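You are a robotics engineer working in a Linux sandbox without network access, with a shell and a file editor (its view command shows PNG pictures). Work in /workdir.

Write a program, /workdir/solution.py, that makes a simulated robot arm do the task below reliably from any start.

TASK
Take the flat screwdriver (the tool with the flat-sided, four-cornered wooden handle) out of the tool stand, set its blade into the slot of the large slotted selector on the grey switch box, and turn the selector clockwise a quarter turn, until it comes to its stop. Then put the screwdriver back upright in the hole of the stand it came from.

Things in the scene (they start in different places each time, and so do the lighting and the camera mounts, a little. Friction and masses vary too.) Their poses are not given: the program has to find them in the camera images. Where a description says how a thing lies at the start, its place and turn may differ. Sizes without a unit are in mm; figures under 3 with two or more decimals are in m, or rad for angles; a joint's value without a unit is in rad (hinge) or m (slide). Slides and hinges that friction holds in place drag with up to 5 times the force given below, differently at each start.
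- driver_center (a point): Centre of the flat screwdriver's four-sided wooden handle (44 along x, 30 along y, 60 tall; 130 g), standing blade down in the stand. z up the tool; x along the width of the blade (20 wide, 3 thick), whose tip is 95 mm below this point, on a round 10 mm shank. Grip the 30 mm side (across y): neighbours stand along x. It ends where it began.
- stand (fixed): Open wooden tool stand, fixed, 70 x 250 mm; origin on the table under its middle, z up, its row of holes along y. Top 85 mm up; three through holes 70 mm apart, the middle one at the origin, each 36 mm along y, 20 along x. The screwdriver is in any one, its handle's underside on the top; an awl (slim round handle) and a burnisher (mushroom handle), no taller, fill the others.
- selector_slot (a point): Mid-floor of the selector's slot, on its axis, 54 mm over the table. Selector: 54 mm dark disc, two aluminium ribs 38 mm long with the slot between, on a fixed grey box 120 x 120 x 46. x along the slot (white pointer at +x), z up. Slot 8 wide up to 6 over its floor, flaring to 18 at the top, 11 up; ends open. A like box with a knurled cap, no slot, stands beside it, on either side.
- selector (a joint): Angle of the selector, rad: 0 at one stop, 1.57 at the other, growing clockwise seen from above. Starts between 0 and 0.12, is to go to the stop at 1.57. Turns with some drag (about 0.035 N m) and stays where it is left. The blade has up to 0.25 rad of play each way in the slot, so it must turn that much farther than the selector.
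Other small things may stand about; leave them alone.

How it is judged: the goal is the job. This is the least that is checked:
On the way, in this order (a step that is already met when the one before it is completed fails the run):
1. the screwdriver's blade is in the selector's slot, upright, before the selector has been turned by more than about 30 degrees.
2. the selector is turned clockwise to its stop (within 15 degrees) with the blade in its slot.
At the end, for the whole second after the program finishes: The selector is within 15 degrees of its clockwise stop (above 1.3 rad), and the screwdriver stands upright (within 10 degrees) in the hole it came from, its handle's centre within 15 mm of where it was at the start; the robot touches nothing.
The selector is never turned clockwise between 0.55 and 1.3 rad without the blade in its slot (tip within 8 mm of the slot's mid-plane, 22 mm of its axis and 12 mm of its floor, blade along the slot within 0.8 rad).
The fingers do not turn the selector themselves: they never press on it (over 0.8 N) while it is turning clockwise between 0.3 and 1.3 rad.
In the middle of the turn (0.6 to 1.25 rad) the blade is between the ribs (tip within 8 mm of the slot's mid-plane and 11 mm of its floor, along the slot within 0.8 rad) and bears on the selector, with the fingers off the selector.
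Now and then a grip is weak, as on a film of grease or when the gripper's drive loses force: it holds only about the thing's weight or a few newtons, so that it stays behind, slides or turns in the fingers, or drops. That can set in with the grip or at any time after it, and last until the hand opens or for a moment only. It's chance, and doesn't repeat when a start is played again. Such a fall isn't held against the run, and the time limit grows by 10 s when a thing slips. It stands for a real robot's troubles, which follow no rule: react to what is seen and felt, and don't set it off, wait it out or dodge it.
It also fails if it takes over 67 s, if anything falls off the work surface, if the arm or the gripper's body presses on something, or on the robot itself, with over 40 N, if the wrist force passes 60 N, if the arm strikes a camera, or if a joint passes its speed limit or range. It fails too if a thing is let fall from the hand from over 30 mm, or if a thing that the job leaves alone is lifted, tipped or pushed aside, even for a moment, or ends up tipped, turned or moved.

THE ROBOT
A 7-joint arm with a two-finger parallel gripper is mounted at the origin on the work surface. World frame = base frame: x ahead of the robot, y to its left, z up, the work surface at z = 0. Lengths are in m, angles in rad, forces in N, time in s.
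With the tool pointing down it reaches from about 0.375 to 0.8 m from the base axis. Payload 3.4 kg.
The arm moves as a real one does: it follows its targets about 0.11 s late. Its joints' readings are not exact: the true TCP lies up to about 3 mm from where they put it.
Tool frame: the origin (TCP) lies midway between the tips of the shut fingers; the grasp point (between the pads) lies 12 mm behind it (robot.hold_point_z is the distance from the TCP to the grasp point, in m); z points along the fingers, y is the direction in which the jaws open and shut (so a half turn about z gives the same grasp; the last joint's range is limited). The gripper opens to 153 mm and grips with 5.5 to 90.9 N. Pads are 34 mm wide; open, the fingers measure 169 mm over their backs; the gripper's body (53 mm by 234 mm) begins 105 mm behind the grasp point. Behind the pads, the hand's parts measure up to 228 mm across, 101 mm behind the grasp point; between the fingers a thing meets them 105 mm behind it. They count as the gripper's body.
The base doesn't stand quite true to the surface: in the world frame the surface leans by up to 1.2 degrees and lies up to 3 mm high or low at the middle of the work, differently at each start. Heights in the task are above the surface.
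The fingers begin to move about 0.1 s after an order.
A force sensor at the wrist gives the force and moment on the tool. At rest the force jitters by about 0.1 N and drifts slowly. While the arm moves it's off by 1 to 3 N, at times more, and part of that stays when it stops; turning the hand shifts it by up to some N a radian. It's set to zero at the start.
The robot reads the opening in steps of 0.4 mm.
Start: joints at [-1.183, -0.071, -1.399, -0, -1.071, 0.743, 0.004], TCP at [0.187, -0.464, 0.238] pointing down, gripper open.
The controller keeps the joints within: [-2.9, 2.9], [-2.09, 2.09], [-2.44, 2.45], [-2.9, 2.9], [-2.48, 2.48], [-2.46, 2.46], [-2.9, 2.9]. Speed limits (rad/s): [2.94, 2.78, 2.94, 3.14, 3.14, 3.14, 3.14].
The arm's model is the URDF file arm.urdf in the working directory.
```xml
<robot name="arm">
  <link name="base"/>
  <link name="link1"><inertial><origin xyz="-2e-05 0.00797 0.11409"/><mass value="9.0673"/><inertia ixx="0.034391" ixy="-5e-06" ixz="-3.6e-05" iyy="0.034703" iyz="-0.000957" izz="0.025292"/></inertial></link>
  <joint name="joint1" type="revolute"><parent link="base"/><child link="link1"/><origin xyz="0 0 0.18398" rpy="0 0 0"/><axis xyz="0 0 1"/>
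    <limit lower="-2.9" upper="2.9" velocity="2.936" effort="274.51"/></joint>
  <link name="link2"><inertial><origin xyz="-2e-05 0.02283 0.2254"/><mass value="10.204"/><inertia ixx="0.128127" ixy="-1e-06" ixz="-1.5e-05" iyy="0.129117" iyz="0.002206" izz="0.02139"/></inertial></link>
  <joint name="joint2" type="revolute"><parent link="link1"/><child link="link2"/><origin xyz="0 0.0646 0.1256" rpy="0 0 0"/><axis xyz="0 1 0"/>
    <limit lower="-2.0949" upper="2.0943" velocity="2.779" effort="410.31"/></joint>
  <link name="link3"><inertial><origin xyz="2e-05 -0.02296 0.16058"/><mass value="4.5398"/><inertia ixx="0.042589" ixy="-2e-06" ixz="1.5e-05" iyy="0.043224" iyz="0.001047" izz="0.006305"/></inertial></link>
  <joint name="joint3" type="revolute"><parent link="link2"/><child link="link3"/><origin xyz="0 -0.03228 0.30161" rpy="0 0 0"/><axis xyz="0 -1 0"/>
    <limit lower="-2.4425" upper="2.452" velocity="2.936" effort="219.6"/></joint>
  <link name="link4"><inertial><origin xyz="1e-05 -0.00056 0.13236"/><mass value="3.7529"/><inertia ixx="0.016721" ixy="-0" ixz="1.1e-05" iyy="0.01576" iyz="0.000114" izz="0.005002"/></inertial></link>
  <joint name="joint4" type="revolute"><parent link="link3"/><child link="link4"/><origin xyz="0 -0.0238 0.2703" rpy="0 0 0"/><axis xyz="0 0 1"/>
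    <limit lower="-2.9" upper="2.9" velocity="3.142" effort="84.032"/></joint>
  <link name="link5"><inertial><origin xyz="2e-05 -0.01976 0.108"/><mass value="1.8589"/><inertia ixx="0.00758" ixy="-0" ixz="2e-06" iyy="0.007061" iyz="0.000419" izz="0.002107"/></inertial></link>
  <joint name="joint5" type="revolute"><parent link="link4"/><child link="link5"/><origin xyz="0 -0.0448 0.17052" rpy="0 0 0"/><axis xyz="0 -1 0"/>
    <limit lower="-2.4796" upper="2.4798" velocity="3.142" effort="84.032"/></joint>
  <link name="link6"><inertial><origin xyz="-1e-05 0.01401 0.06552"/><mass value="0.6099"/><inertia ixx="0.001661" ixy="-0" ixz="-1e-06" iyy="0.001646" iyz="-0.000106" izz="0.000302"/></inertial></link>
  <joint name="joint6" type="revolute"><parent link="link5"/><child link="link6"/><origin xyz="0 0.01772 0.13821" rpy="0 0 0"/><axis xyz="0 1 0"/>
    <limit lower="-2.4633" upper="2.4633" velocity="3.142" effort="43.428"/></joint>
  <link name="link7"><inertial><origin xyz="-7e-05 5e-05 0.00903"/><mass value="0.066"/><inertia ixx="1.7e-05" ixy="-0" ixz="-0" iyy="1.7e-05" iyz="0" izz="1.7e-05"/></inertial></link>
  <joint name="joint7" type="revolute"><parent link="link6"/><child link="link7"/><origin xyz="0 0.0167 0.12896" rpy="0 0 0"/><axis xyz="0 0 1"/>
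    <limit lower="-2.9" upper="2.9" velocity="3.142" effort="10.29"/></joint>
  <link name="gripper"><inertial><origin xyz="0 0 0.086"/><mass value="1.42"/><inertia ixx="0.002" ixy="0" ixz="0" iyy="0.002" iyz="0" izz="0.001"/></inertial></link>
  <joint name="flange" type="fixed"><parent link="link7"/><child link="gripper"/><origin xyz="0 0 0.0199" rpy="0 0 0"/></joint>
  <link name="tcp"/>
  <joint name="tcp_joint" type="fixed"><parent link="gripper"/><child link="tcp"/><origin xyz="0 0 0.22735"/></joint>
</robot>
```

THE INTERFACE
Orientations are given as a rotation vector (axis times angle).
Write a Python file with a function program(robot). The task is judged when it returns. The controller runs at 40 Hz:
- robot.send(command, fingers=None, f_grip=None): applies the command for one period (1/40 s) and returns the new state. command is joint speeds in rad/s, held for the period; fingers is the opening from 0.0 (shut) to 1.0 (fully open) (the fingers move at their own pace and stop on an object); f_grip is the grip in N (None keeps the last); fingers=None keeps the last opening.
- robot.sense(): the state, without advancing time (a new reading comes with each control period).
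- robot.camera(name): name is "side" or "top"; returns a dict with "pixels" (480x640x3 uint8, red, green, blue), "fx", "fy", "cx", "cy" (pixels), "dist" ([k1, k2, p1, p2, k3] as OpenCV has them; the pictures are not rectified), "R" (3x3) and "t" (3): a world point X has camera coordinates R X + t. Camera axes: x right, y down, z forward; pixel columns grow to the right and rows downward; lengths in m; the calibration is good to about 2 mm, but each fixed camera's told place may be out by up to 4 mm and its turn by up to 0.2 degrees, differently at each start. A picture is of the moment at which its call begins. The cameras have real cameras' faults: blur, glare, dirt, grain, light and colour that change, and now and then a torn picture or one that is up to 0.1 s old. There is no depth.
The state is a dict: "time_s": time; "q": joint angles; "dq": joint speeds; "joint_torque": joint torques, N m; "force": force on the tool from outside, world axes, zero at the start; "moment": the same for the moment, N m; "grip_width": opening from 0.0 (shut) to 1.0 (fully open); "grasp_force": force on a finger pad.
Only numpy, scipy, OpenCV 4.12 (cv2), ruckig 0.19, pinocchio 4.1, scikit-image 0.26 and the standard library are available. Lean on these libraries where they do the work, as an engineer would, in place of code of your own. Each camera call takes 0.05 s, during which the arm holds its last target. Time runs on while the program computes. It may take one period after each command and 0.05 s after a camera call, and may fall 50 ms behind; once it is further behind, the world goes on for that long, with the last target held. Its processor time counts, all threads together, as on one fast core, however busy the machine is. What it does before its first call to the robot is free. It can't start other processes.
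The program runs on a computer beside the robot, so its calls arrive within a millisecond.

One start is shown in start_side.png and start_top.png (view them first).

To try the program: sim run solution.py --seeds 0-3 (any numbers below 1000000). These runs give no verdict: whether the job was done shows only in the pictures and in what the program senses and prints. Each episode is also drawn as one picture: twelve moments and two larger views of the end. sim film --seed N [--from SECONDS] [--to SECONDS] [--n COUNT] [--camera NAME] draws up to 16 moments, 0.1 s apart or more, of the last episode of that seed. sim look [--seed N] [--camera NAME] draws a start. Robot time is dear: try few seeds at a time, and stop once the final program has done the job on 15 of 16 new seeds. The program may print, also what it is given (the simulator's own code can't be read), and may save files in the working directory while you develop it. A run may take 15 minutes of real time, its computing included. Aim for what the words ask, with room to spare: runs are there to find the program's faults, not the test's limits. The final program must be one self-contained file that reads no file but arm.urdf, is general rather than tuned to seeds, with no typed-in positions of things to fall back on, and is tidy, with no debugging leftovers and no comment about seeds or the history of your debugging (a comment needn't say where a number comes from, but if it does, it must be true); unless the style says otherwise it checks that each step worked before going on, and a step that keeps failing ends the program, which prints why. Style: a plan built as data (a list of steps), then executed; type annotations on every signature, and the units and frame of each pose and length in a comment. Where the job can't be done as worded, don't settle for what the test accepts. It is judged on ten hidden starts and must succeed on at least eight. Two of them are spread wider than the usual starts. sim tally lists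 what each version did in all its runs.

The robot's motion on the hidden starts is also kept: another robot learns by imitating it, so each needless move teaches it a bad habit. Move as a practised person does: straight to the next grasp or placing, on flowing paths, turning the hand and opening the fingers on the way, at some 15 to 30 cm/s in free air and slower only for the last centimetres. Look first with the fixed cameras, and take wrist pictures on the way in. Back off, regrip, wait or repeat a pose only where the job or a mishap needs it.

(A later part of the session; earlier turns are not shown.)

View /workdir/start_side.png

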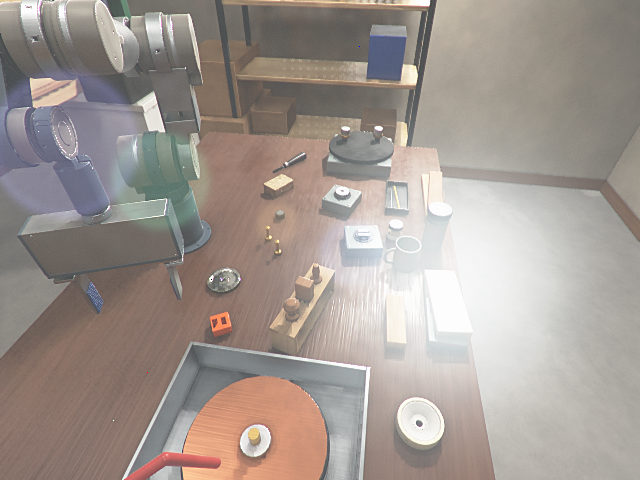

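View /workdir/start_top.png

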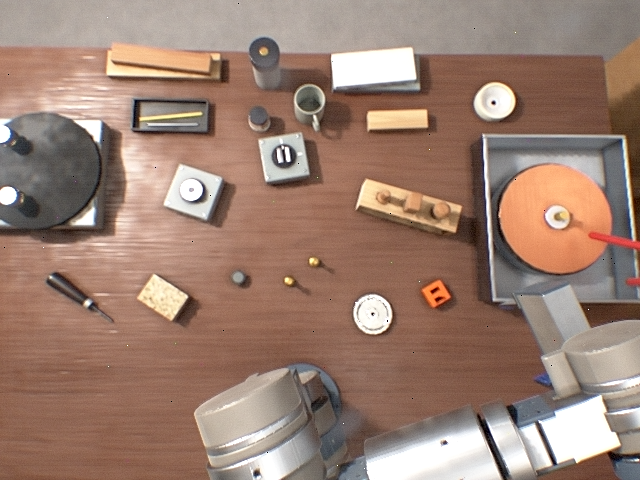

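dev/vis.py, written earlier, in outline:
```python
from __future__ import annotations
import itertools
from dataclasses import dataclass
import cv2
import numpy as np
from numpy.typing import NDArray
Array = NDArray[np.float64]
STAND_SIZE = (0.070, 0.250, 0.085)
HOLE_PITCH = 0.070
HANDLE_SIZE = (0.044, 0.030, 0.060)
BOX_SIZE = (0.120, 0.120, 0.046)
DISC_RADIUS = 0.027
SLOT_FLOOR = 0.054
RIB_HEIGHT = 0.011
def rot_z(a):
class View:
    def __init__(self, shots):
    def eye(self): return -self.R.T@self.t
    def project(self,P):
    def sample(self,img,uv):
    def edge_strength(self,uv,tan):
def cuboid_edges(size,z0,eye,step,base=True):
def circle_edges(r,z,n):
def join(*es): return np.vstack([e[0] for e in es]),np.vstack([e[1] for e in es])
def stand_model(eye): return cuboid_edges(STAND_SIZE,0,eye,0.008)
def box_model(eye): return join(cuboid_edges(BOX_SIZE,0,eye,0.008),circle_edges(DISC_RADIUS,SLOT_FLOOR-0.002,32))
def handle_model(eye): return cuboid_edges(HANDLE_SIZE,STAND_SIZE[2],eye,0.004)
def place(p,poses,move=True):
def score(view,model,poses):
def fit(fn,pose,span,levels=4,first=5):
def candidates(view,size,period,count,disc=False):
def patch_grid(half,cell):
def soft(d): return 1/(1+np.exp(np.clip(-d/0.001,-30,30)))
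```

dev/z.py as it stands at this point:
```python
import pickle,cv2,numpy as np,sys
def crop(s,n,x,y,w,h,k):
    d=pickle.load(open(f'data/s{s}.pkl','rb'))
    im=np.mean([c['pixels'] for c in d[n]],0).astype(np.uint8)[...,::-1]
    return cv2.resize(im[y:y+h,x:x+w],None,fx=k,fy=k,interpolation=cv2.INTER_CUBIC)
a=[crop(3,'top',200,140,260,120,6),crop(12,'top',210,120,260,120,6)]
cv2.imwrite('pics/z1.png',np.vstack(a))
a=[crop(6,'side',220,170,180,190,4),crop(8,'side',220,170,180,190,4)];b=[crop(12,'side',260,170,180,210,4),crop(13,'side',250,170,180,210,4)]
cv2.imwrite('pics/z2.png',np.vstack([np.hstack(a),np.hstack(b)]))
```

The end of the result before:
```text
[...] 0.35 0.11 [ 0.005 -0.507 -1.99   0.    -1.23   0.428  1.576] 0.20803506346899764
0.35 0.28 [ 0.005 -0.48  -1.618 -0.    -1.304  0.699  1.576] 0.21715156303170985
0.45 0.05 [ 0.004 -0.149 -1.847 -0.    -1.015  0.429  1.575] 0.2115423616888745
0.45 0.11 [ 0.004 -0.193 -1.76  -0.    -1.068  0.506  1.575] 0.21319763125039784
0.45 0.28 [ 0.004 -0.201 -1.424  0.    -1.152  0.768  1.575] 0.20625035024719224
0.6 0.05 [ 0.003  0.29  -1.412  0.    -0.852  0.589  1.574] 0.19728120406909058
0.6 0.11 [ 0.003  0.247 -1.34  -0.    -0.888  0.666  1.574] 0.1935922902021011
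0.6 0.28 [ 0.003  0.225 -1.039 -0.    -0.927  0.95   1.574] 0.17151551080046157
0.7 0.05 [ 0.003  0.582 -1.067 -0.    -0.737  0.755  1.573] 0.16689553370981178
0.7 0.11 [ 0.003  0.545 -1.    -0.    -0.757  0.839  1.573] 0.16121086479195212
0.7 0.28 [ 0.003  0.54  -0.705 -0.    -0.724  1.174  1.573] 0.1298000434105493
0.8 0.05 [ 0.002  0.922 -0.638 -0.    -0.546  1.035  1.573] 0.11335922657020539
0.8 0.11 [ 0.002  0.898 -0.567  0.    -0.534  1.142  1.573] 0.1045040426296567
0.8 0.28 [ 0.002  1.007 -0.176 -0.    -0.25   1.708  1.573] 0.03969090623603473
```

```bash
cd /workdir; cat > dev/exp1_body.py <<'E'

import pinocchio as pin, pickle, time
DT=1/40
class Arm:
    def __init__(s,robot):
        s.r=robot; s.m=MODEL; s.d=s.m.createData(); s.f=s.m.getFrameId('tcp')
        s.st=robot.sense(); s.q=np.array(s.st['q']); s.q0=s.q.copy(); s.pose=s.fk(s.q); s.log=[]; s.tag=''; s.pics=[]
    def fk(s,q):
        pin.framesForwardKinematics(s.m,s.d,q); M=s.d.oMf[s.f]
        return np.r_[M.translation,np.arctan2(M.rotation[1,0],M.rotation[0,0])%(2*np.pi)]
    def step(s,pose,fingers=None,f=None):
        c,sn=np.cos(pose[3]),np.sin(pose[3]); R=np.array([[c,sn,0],[sn,-c,0],[0,0,-1]]); q=s.q.copy()
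        for i in range(3):
            J=pin.computeFrameJacobian(s.m,s.d,q,s.f,pin.LOCAL_WORLD_ALIGNED); M=pin.updateFramePlacement(s.m,s.d,s.f)
            e=np.r_[pose[:3]-M.translation,pin.log3(R@M.rotation.T)]; q=q+np.linalg.pinv(J)@e
        s.st=s.r.send((q-s.q)/DT,fingers,f); s.q=q; s.pose=np.array(pose)
        s.log.append(dict(s.st,cmd=s.pose,qc=q,act=s.fk(np.array(s.st['q'])),tag=s.tag))
    def move(s,to,T,fingers=None,f=None):
        a=s.pose.copy(); n=int(T/DT)
        for i in range(1,n+1):
            u=i/n; s.step(a+(np.array(to)-a)*u**3*(10-15*u+6*u*u),fingers,f)
    def pic(s):
        s.pics.append((s.tag,s.fk(np.array(s.st['q'])),{n:[s.r.camera(n) for i in range(2)] for n in('top','side')}))
MODEL=pin.buildModelFromUrdf('arm.urdf')
def program(robot):
    sh={n:[robot.camera(n) for i in range(3)] for n in('top','side')}
    top,side=View(sh['top']),View(sh['side'])
    p,_=max((fit(lambda g:score(top,stand_model,g),p,(.005,.005,.05),5) for p,_ in candidates(top,STAND_SIZE,np.pi,3)),key=lambda x:x[1])
    q,b=fit(lambda g:score(side,stand_model,g),p,(.012,.018,0),5,9)
    def hole(pp,k): return pp+np.r_[(rot_z(pp[2])@[0,k*.07,0])[:2],0]
    k=max((1,0,-1),key=lambda k:sum(fit(lambda g:score(v,handle_model,g),hole(pp,k),(.002,.002,0),2)[1] for v,pp in((top,p),(side,q))))
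    h=hole(p,k); h[0]=(h[0]+hole(q,k)[0])/2
    a=Arm(robot); yaw=h[2]+np.pi/2; print(p,q,h,a.st['time_s'])
    zg=0.118-0.0115
    a.tag='go'; a.move([h[0],h[1],.19,yaw],2.2,.075/.153)
    a.tag='down'; a.move([h[0],h[1],zg,yaw],1.0); a.move(a.pose,.4); a.pic()
    a.tag='close'; a.move(a.pose,1.2,0,60); a.pic()
    a.tag='lift'; a.move(a.pose+[0,0,.16,0],2.); a.move(a.pose,.4); a.pic()
    a.tag='show'; a.move([.5,-.02,.27,np.pi/2],1.5);a.move(a.pose,.4); a.pic()
    a.tag='turn'; a.move([.5,-.02,.27,np.pi],1.5);a.move(a.pose,.4); a.pic()
    a.tag='back'; a.move([h[0],h[1],zg+.16,yaw],2.); a.tag='put'; a.move(a.pose-[0,0,.16,0],2.5); a.move(a.pose,.3)
    a.tag='open'; a.move(a.pose,.6,.5); a.move(a.pose+[0,0,.08,0],.8)
    pickle.dump((a.log,a.pics,p,q,h),open('data/exp1.pkl','wb'))
E
cat dev/vis.py dev/exp1_body.py > dev/exp1.py; sim run dev/exp1.py --seeds 3; python -c "import matplotlib; print('mpl')"; ls pics
cat > dev/z.py <<'E'
import pickle,cv2,numpy as np,sys
log,pics,*_=pickle.load(open('data/exp1.pkl','rb'))
sys.path.insert(0,'dev'); from vis import *
rows=[]
for n in('side','top'):
    r=[]
    for tag,pose,sh in pics[1:]:
        v=View(sh[n]); u,w=v.project(pose[:3]).astype(int)
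        r.append(cv2.resize(v.image[max(w-70,0):max(w-70,0)+160,u-50:u+50,::-1].astype(np.uint8),None,fx=4,fy=4,interpolation=cv2.INTER_CUBIC))
    rows.append(np.hstack(r))
cv2.imwrite('pics/z1.png',np.vstack(rows))
E
python dev/z.py
```

View /workdir/pics/z1.png

```text
seed 3: ran (19.86 s, 0.13 s of it while the program computed)
  peaks (forces smoothed over 0.04 s; joint_speed as a share of its limit): {'wrist_N': 16.57, 'joint_speed': 0.61}
  printed:
    [ 0.520316   -0.19154     0.15637292] [ 0.5210072  -0.1919288   0.15637292] [ 0.5206616  -0.19154     0.15637292] 0.4333
seed 3 drawn, picture: /workdir/pics/film_25_3.png
1 run
film_25_3.png
look_1.png
m_side.png
m_top.png
z1.png
z2.png
Traceback (most recent call last):
  File "<string>", line 1, in <module>
    import matplotlib; print('mpl')
    ^^^^^^^^^^^^^^^^^
ModuleNotFoundError: No module named 'matplotlib'
```

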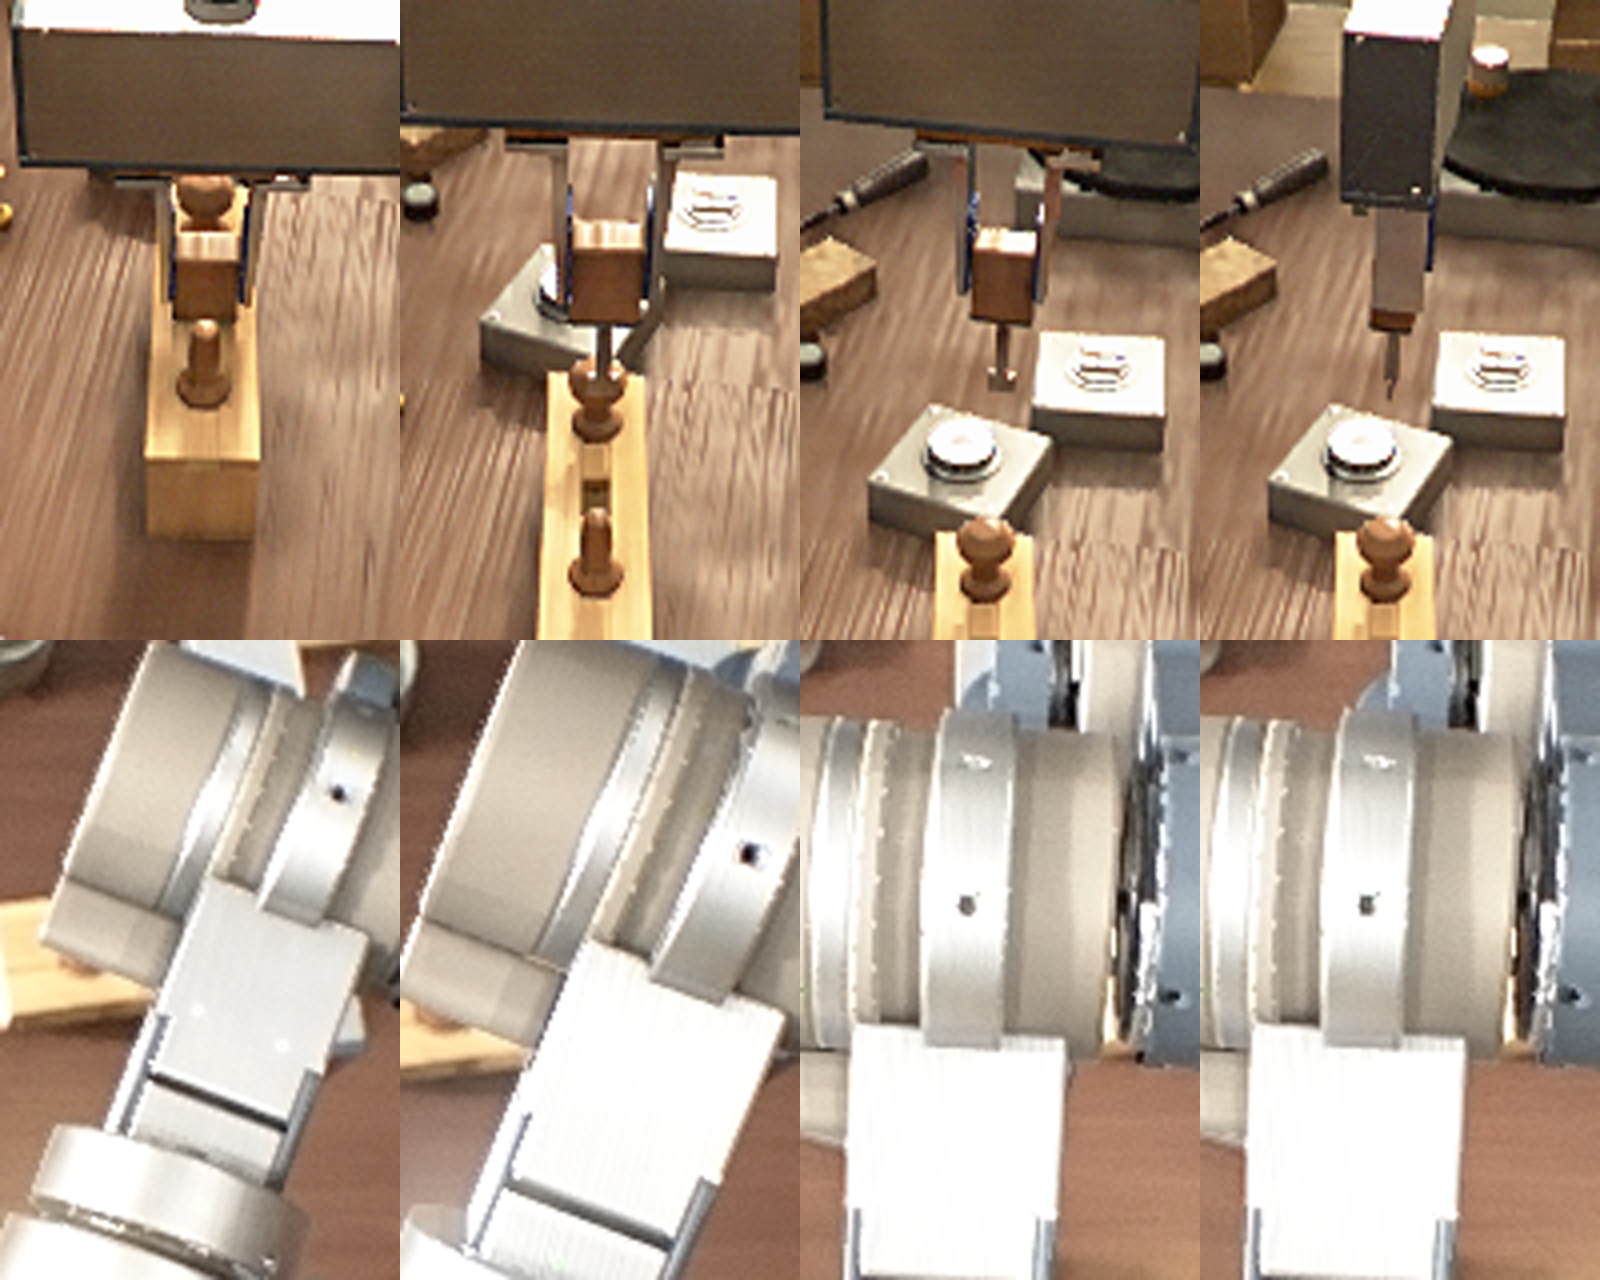

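```bash
cd /workdir; cat > dev/plot.py <<'E'
import cv2,numpy as np
COL=[(0,0,220),(0,150,0),(220,0,0),(0,140,200),(160,0,160)]
def plot(t,panels,tags,fn,W=1600,H=190):
    out=[]
    for name,Y in panels:
        Y=np.asarray(Y,float).reshape(len(t),-1); im=np.full((H,W,3),255,np.uint8)
        lo,hi=Y.min(),Y.max(); hi+=1e-6
        X=50+(t-t[0])/(t[-1]-t[0])*(W-60); f=lambda y:H-10-(y-lo)/(hi-lo)*(H-25)
        for v in np.linspace(lo,hi,5): cv2.line(im,(50,int(f(v))),(W,int(f(v))),(230,230,230)); cv2.putText(im,'%.3g'%v,(0,int(f(v))),0,.4,(0,0,0))
        if lo<0<hi: cv2.line(im,(50,int(f(0))),(W,int(f(0))),(150,150,150))
        for i in range(len(t)):
            if i==0 or tags[i]!=tags[i-1]: cv2.line(im,(int(X[i]),0),(int(X[i]),H),(180,180,180)); cv2.putText(im,'%s %.1f'%(tags[i][:8],t[i]) if not out else '',(int(X[i]),24),0,.4,(0,0,0))
        for k in range(Y.shape[1]): cv2.polylines(im,[np.c_[X,f(Y[:,k])].astype(np.int32)],False,COL[k],1,cv2.LINE_AA)
        cv2.putText(im,name,(60,11),0,.45,(0,0,0)); out.append(im)
    cv2.imwrite(fn,np.vstack(out))
E
cat > dev/p1.py <<'E'
import sys,pickle; sys.path.insert(0,'dev')
from plot import *
np.set_printoptions(precision=3,suppress=True,linewidth=200)
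log=pickle.load(open('data/exp1.pkl','rb'))[0]
g=lambda k:np.array([l[k] for l in log])
plot(g('time_s'),[('F',g('force').clip(-6,6)),('M',g('moment').clip(-1,1)),('Mz',g('moment')[:,2]),('z',g('act')[:,2]),('err',(g('act')-g('cmd'))[:,:3].clip(-.003,.003)),('w',g('grip_width')*153),('gf',g('grasp_force'))],g('tag'),'pics/p.png')
for l in [l for l in log if l['tag']=='close'][:24]: print(round(l['time_s'],3),round(l['grip_width']*153,1),l['force'],l['moment'],round(l['grasp_force'],1))
for l in [l for l in log if l['tag']=='lift'][:50:2]: print(l['act'],l['force'],l['moment'],round(l['grasp_force'],1))
E
python dev/p1.py
```

View /workdir/pics/p.png

View /workdir/pics/film_25_3.png

```text
4.258 75.0 [-0.317 -0.103 -0.372] [-0.001  0.005 -0.   ] 0.0
4.283 75.0 [-0.544  0.119 -0.266] [-0.002  0.     0.003] 0.0
4.308 75.0 [-0.278 -0.383 -0.376] [0.003 0.004 0.002] 0.0
4.333 75.0 [-0.722 -0.154 -0.519] [0.002 0.008 0.   ] 0.0
4.358 73.2 [-0.25  -0.378 -0.338] [ 0.001  0.008 -0.001] 0.0
4.383 70.0 [-0.38  -0.229 -0.396] [-0.005  0.007 -0.001] 0.0
4.408 66.1 [-0.446 -0.044 -0.472] [0.001 0.011 0.002] 0.0
4.433 61.4 [-0.441 -0.377 -0.281] [-0.002  0.003  0.009] 0.0
4.458 56.1 [-0.756 -0.197 -0.354] [-0.004  0.006  0.008] 0.0
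4.483 51.1 [-0.383 -0.103 -0.215] [-0.001  0.013  0.002] 0.0
4.508 45.4 [-1.119 -0.995  1.756] [-0.363  0.552  0.004] 1.9
4.533 43.9 [-0.475 -0.377  1.554] [-0.034  0.027  0.014] 59.5
4.558 43.9 [-0.763 -0.308  0.38 ] [-0.017  0.044  0.009] 59.5
4.583 43.9 [-0.604 -0.479  0.197] [-0.008  0.002  0.004] 59.5
4.608 43.9 [-0.274 -0.543  0.814] [-0.035 -0.044  0.003] 59.5
4.633 43.9 [-0.613 -0.514  1.476] [-0.03  -0.021  0.006] 59.5
4.658 43.9 [-0.565 -0.442  1.665] [-0.033 -0.029  0.005] 59.5
4.683 43.9 [-0.285 -0.315  1.408] [-0.034 -0.038  0.004] 59.5
4.708 43.9 [-0.393 -0.246  1.127] [-0.039 -0.033  0.005] 59.5
4.733 43.9 [-0.623 -0.496  1.724] [-0.037 -0.044  0.005] 59.5
4.758 43.9 [-0.469 -0.197  1.676] [-0.04  -0.055  0.003] 59.5
4.783 43.9 [-0.232 -0.682  1.902] [-0.039 -0.048  0.003] 59.5
4.808 43.9 [-0.232 -0.527  2.062] [-0.034 -0.052  0.007] 59.5
4.833 43.9 [-0.388 -0.487  1.872] [-0.035 -0.058  0.002] 59.5
[ 0.521 -0.192  0.107  1.727] [-0.379 -0.715  3.154] [-0.04  -0.047  0.005] 59.5
[ 0.521 -0.192  0.107  1.727] [-0.509 -0.544  3.078] [-0.043 -0.053  0.01 ] 59.5
[ 0.521 -0.192  0.107  1.727] [-0.595 -0.625  3.425] [-0.045 -0.061  0.003] 59.5
[ 0.521 -0.192  0.107  1.727] [-0.142 -0.592  1.759] [-0.048 -0.086 -0.002] 59.5
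[ 0.521 -0.192  0.107  1.727] [ 0.001 -0.499 -0.888] [-0.028 -0.061 -0.001] 59.5
[ 0.521 -0.192  0.107  1.727] [-0.119  0.191 -2.274] [-0.018 -0.04   0.005] 59.5
[ 0.521 -0.191  0.108  1.727] [ 0.025  0.244 -2.311] [ 0.001 -0.016  0.008] 59.5
[ 0.52  -0.191  0.109  1.727] [-0.296  0.152 -2.182] [0.005 0.011 0.005] 59.5
[ 0.52  -0.191  0.111  1.727] [-0.35   0.005 -2.416] [0.    0.013 0.006] 59.5
[ 0.52  -0.191  0.113  1.727] [-0.01  -0.261 -3.141] [-0.004 -0.008  0.001] 59.5
[ 0.52  -0.191  0.117  1.727] [ 0.146 -0.566 -2.404] [-0.003 -0.018  0.   ] 59.5
[ 0.521 -0.191  0.121  1.727] [ 0.6   -0.773 -2.204] [-0.009 -0.02   0.   ] 59.5
[ 0.521 -0.192  0.125  1.727] [-0.793 -0.535 -1.997] [-0.015 -0.015  0.002] 59.5
[ 0.521 -0.192  0.13   1.727] [ 0.245 -0.046 -2.203] [-0.011 -0.012 -0.006] 59.5
[ 0.521 -0.192  0.136  1.727] [-0.334 -0.079 -3.13 ] [-0.007 -0.008  0.   ] 59.5
[ 0.521 -0.192  0.142  1.727] [ 0.443  0.052 -2.593] [-0.008 -0.002  0.001] 59.5
[ 0.521 -0.191  0.147  1.727] [ 0.668 -1.189 -5.798] [-0.145  0.318  0.014] 59.7
[ 0.52  -0.191  0.154  1.727] [-2.397 -1.109 -2.29 ] [-0.162  0.726  0.015] 59.6
[ 0.52  -0.191  0.161  1.727] [-3.141 -0.919 -2.211] [-0.192  0.812  0.02 ] 59.6
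[ 0.52  -0.191  0.168  1.727] [-3.084 -0.409 -2.143] [-0.176  0.968  0.018] 59.6
[ 0.521 -0.191  0.176  1.727] [ 0.447  1.116 -1.814] [0.017 0.033 0.   ] 59.7
[ 0.522 -0.192  0.184  1.727] [ 0.105  0.322 -2.02 ] [-0.037 -0.072  0.011] 59.7
[ 0.522 -0.192  0.192  1.727] [ 0.592  0.073 -1.723] [-0.013 -0.012  0.001] 59.7
[ 0.522 -0.192  0.199  1.727] [ 0.731 -0.123 -2.374] [-0.004  0.001  0.005] 59.7
[ 0.522 -0.192  0.206  1.727] [-0.608 -0.06  -2.247] [-0.011  0.001  0.004] 59.7
```

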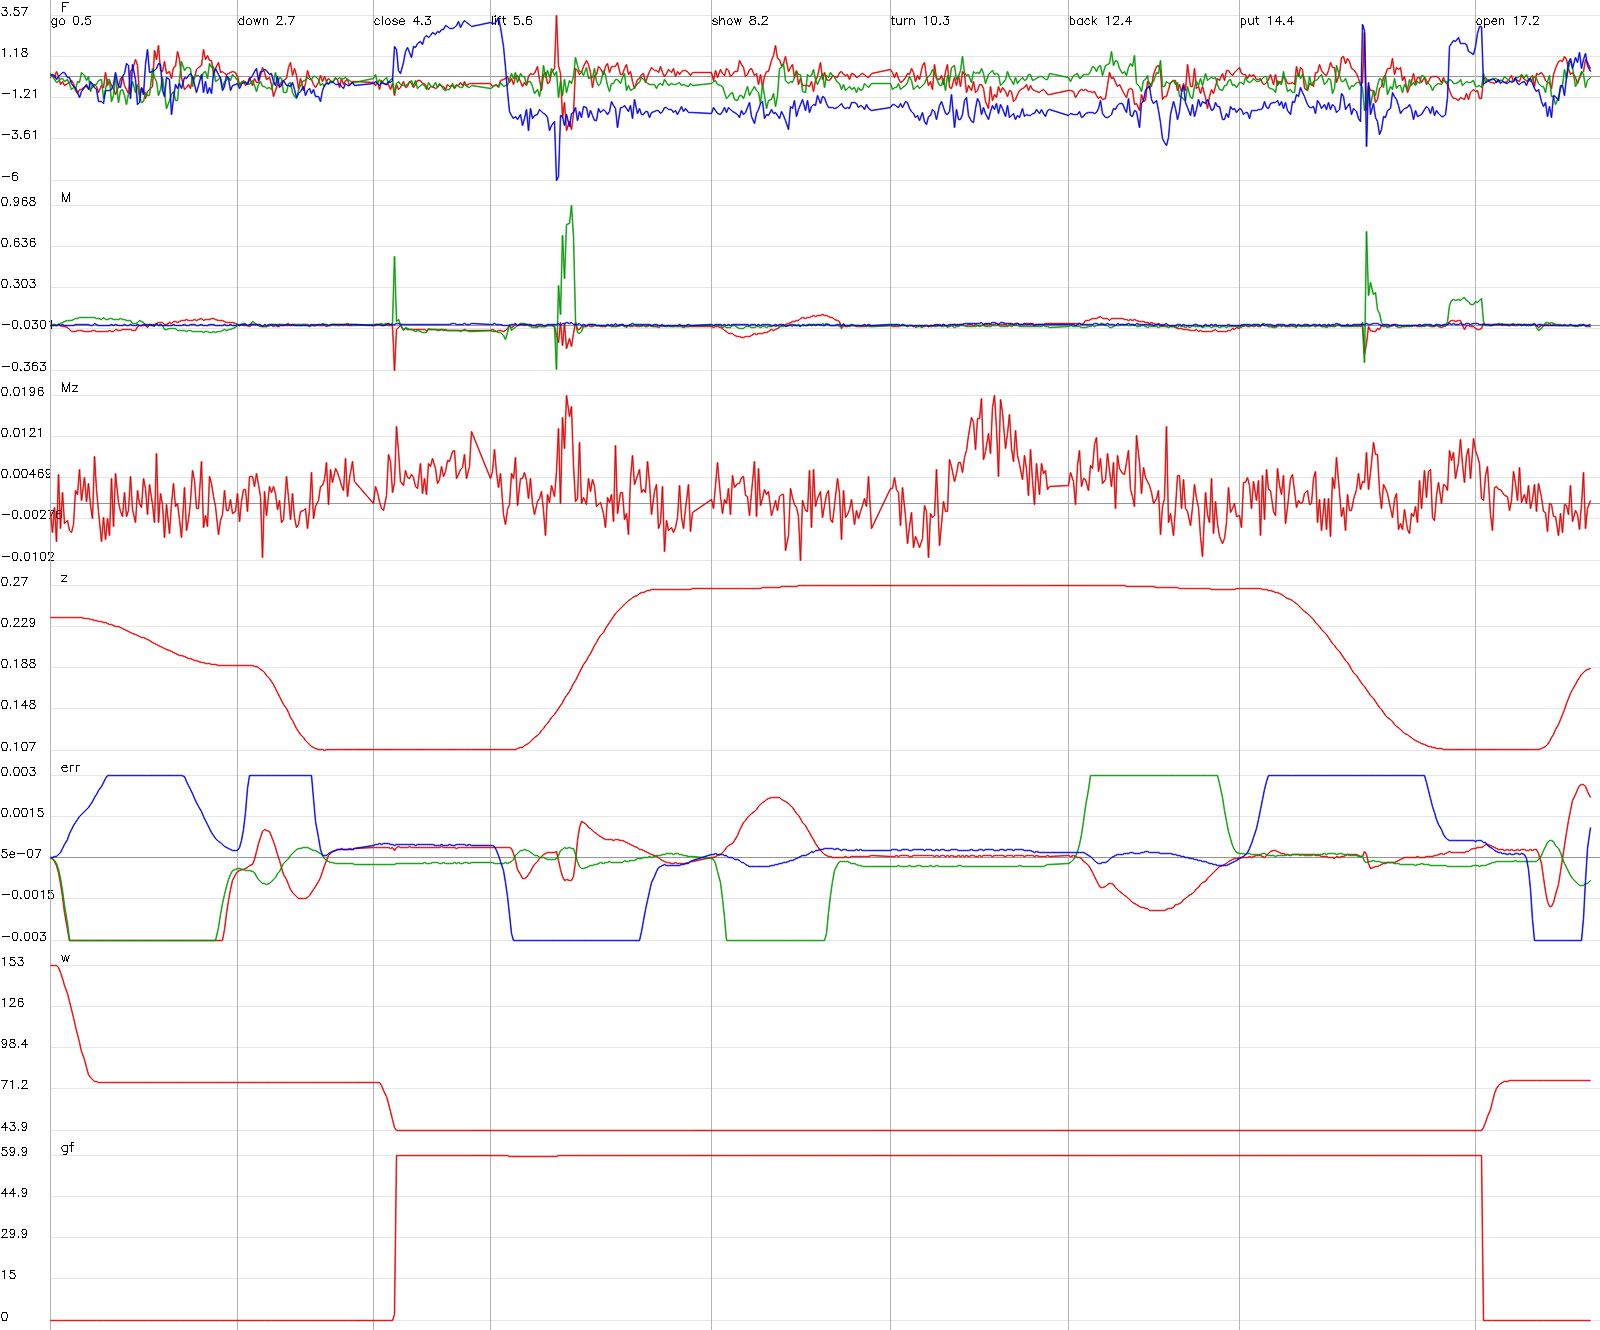

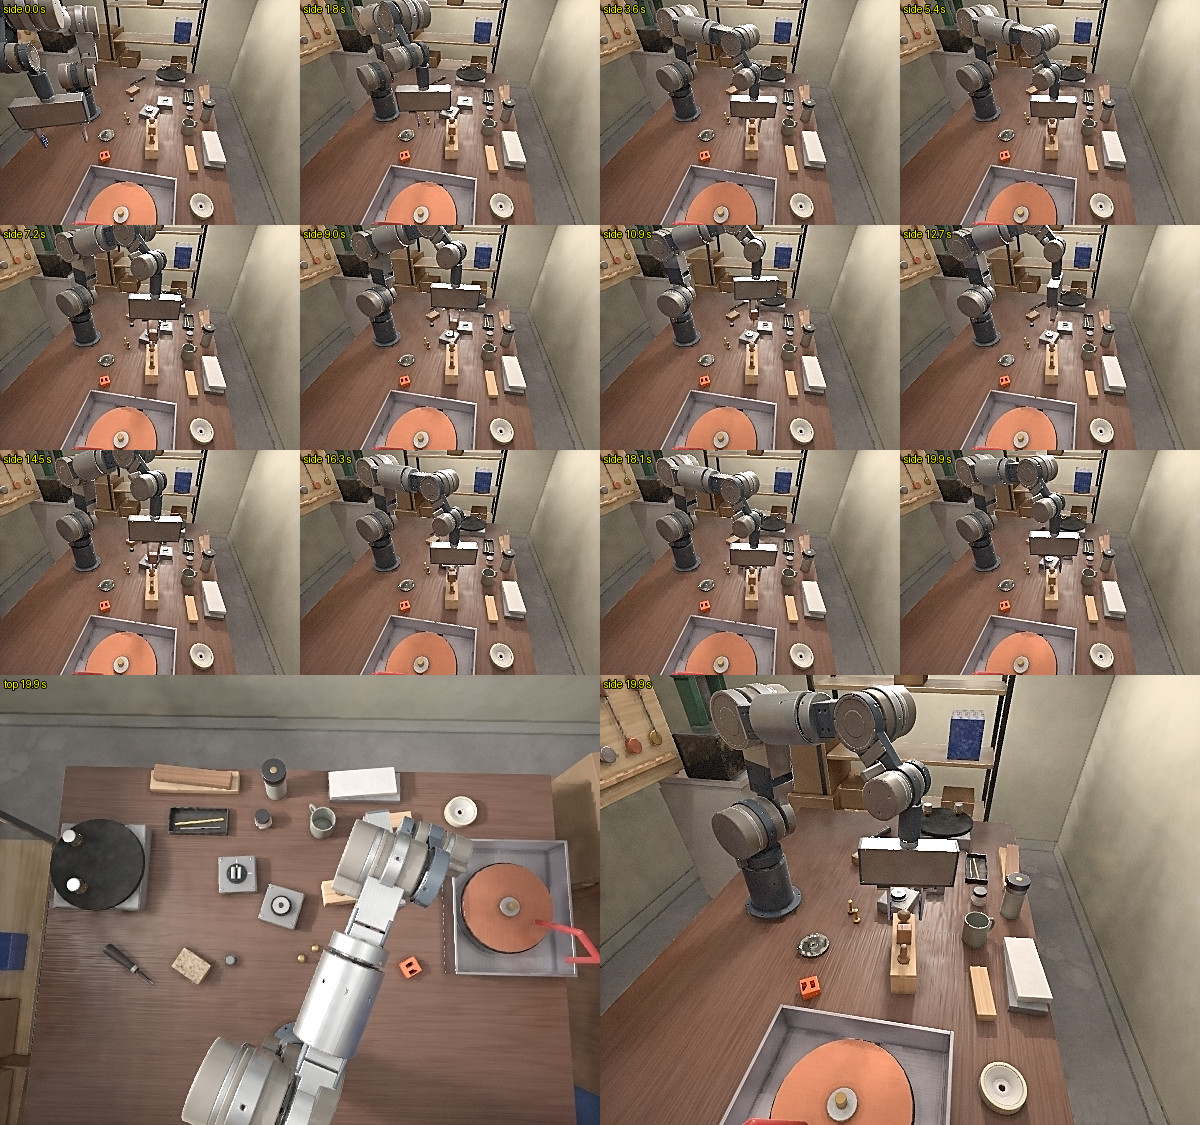

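```bash
cd /workdir; cat > dev/z.py <<'E'
import pickle,cv2,numpy as np,sys
log,pics,*_=pickle.load(open('data/exp1.pkl','rb'))
sys.path.insert(0,'dev'); from vis import *
r=[]
for tag,pose,sh in [pics[i] for i in(1,2,3,4)]:
    v=View(sh['side']); u,w=v.project(pose[:3]+[0,0,.12]).astype(int); K=5
    im=cv2.resize(v.image[w-65:w+65,u-80:u+80,::-1].astype(np.uint8),None,fx=K,fy=K,interpolation=cv2.INTER_CUBIC)
    g=np.array([[pose[0],pose[1],pose[3]]])
    p,d=cuboid_edges((.053,.234,.09),pose[2]+.1165,rot_z(-pose[3])@(v.eye-[*pose[:2],0]),.006)
    for x in (v.project(place(p,g))[0]-[u-80,w-65]+.5)*K: cv2.circle(im,tuple(x.astype(int)),1,(0,255,0),-1)
    r.append(im)
cv2.imwrite('pics/z1.png',np.vstack([np.hstack(r[:2]),np.hstack(r[2:])]))
E
python dev/z.py
```

View /workdir/pics/z1.png

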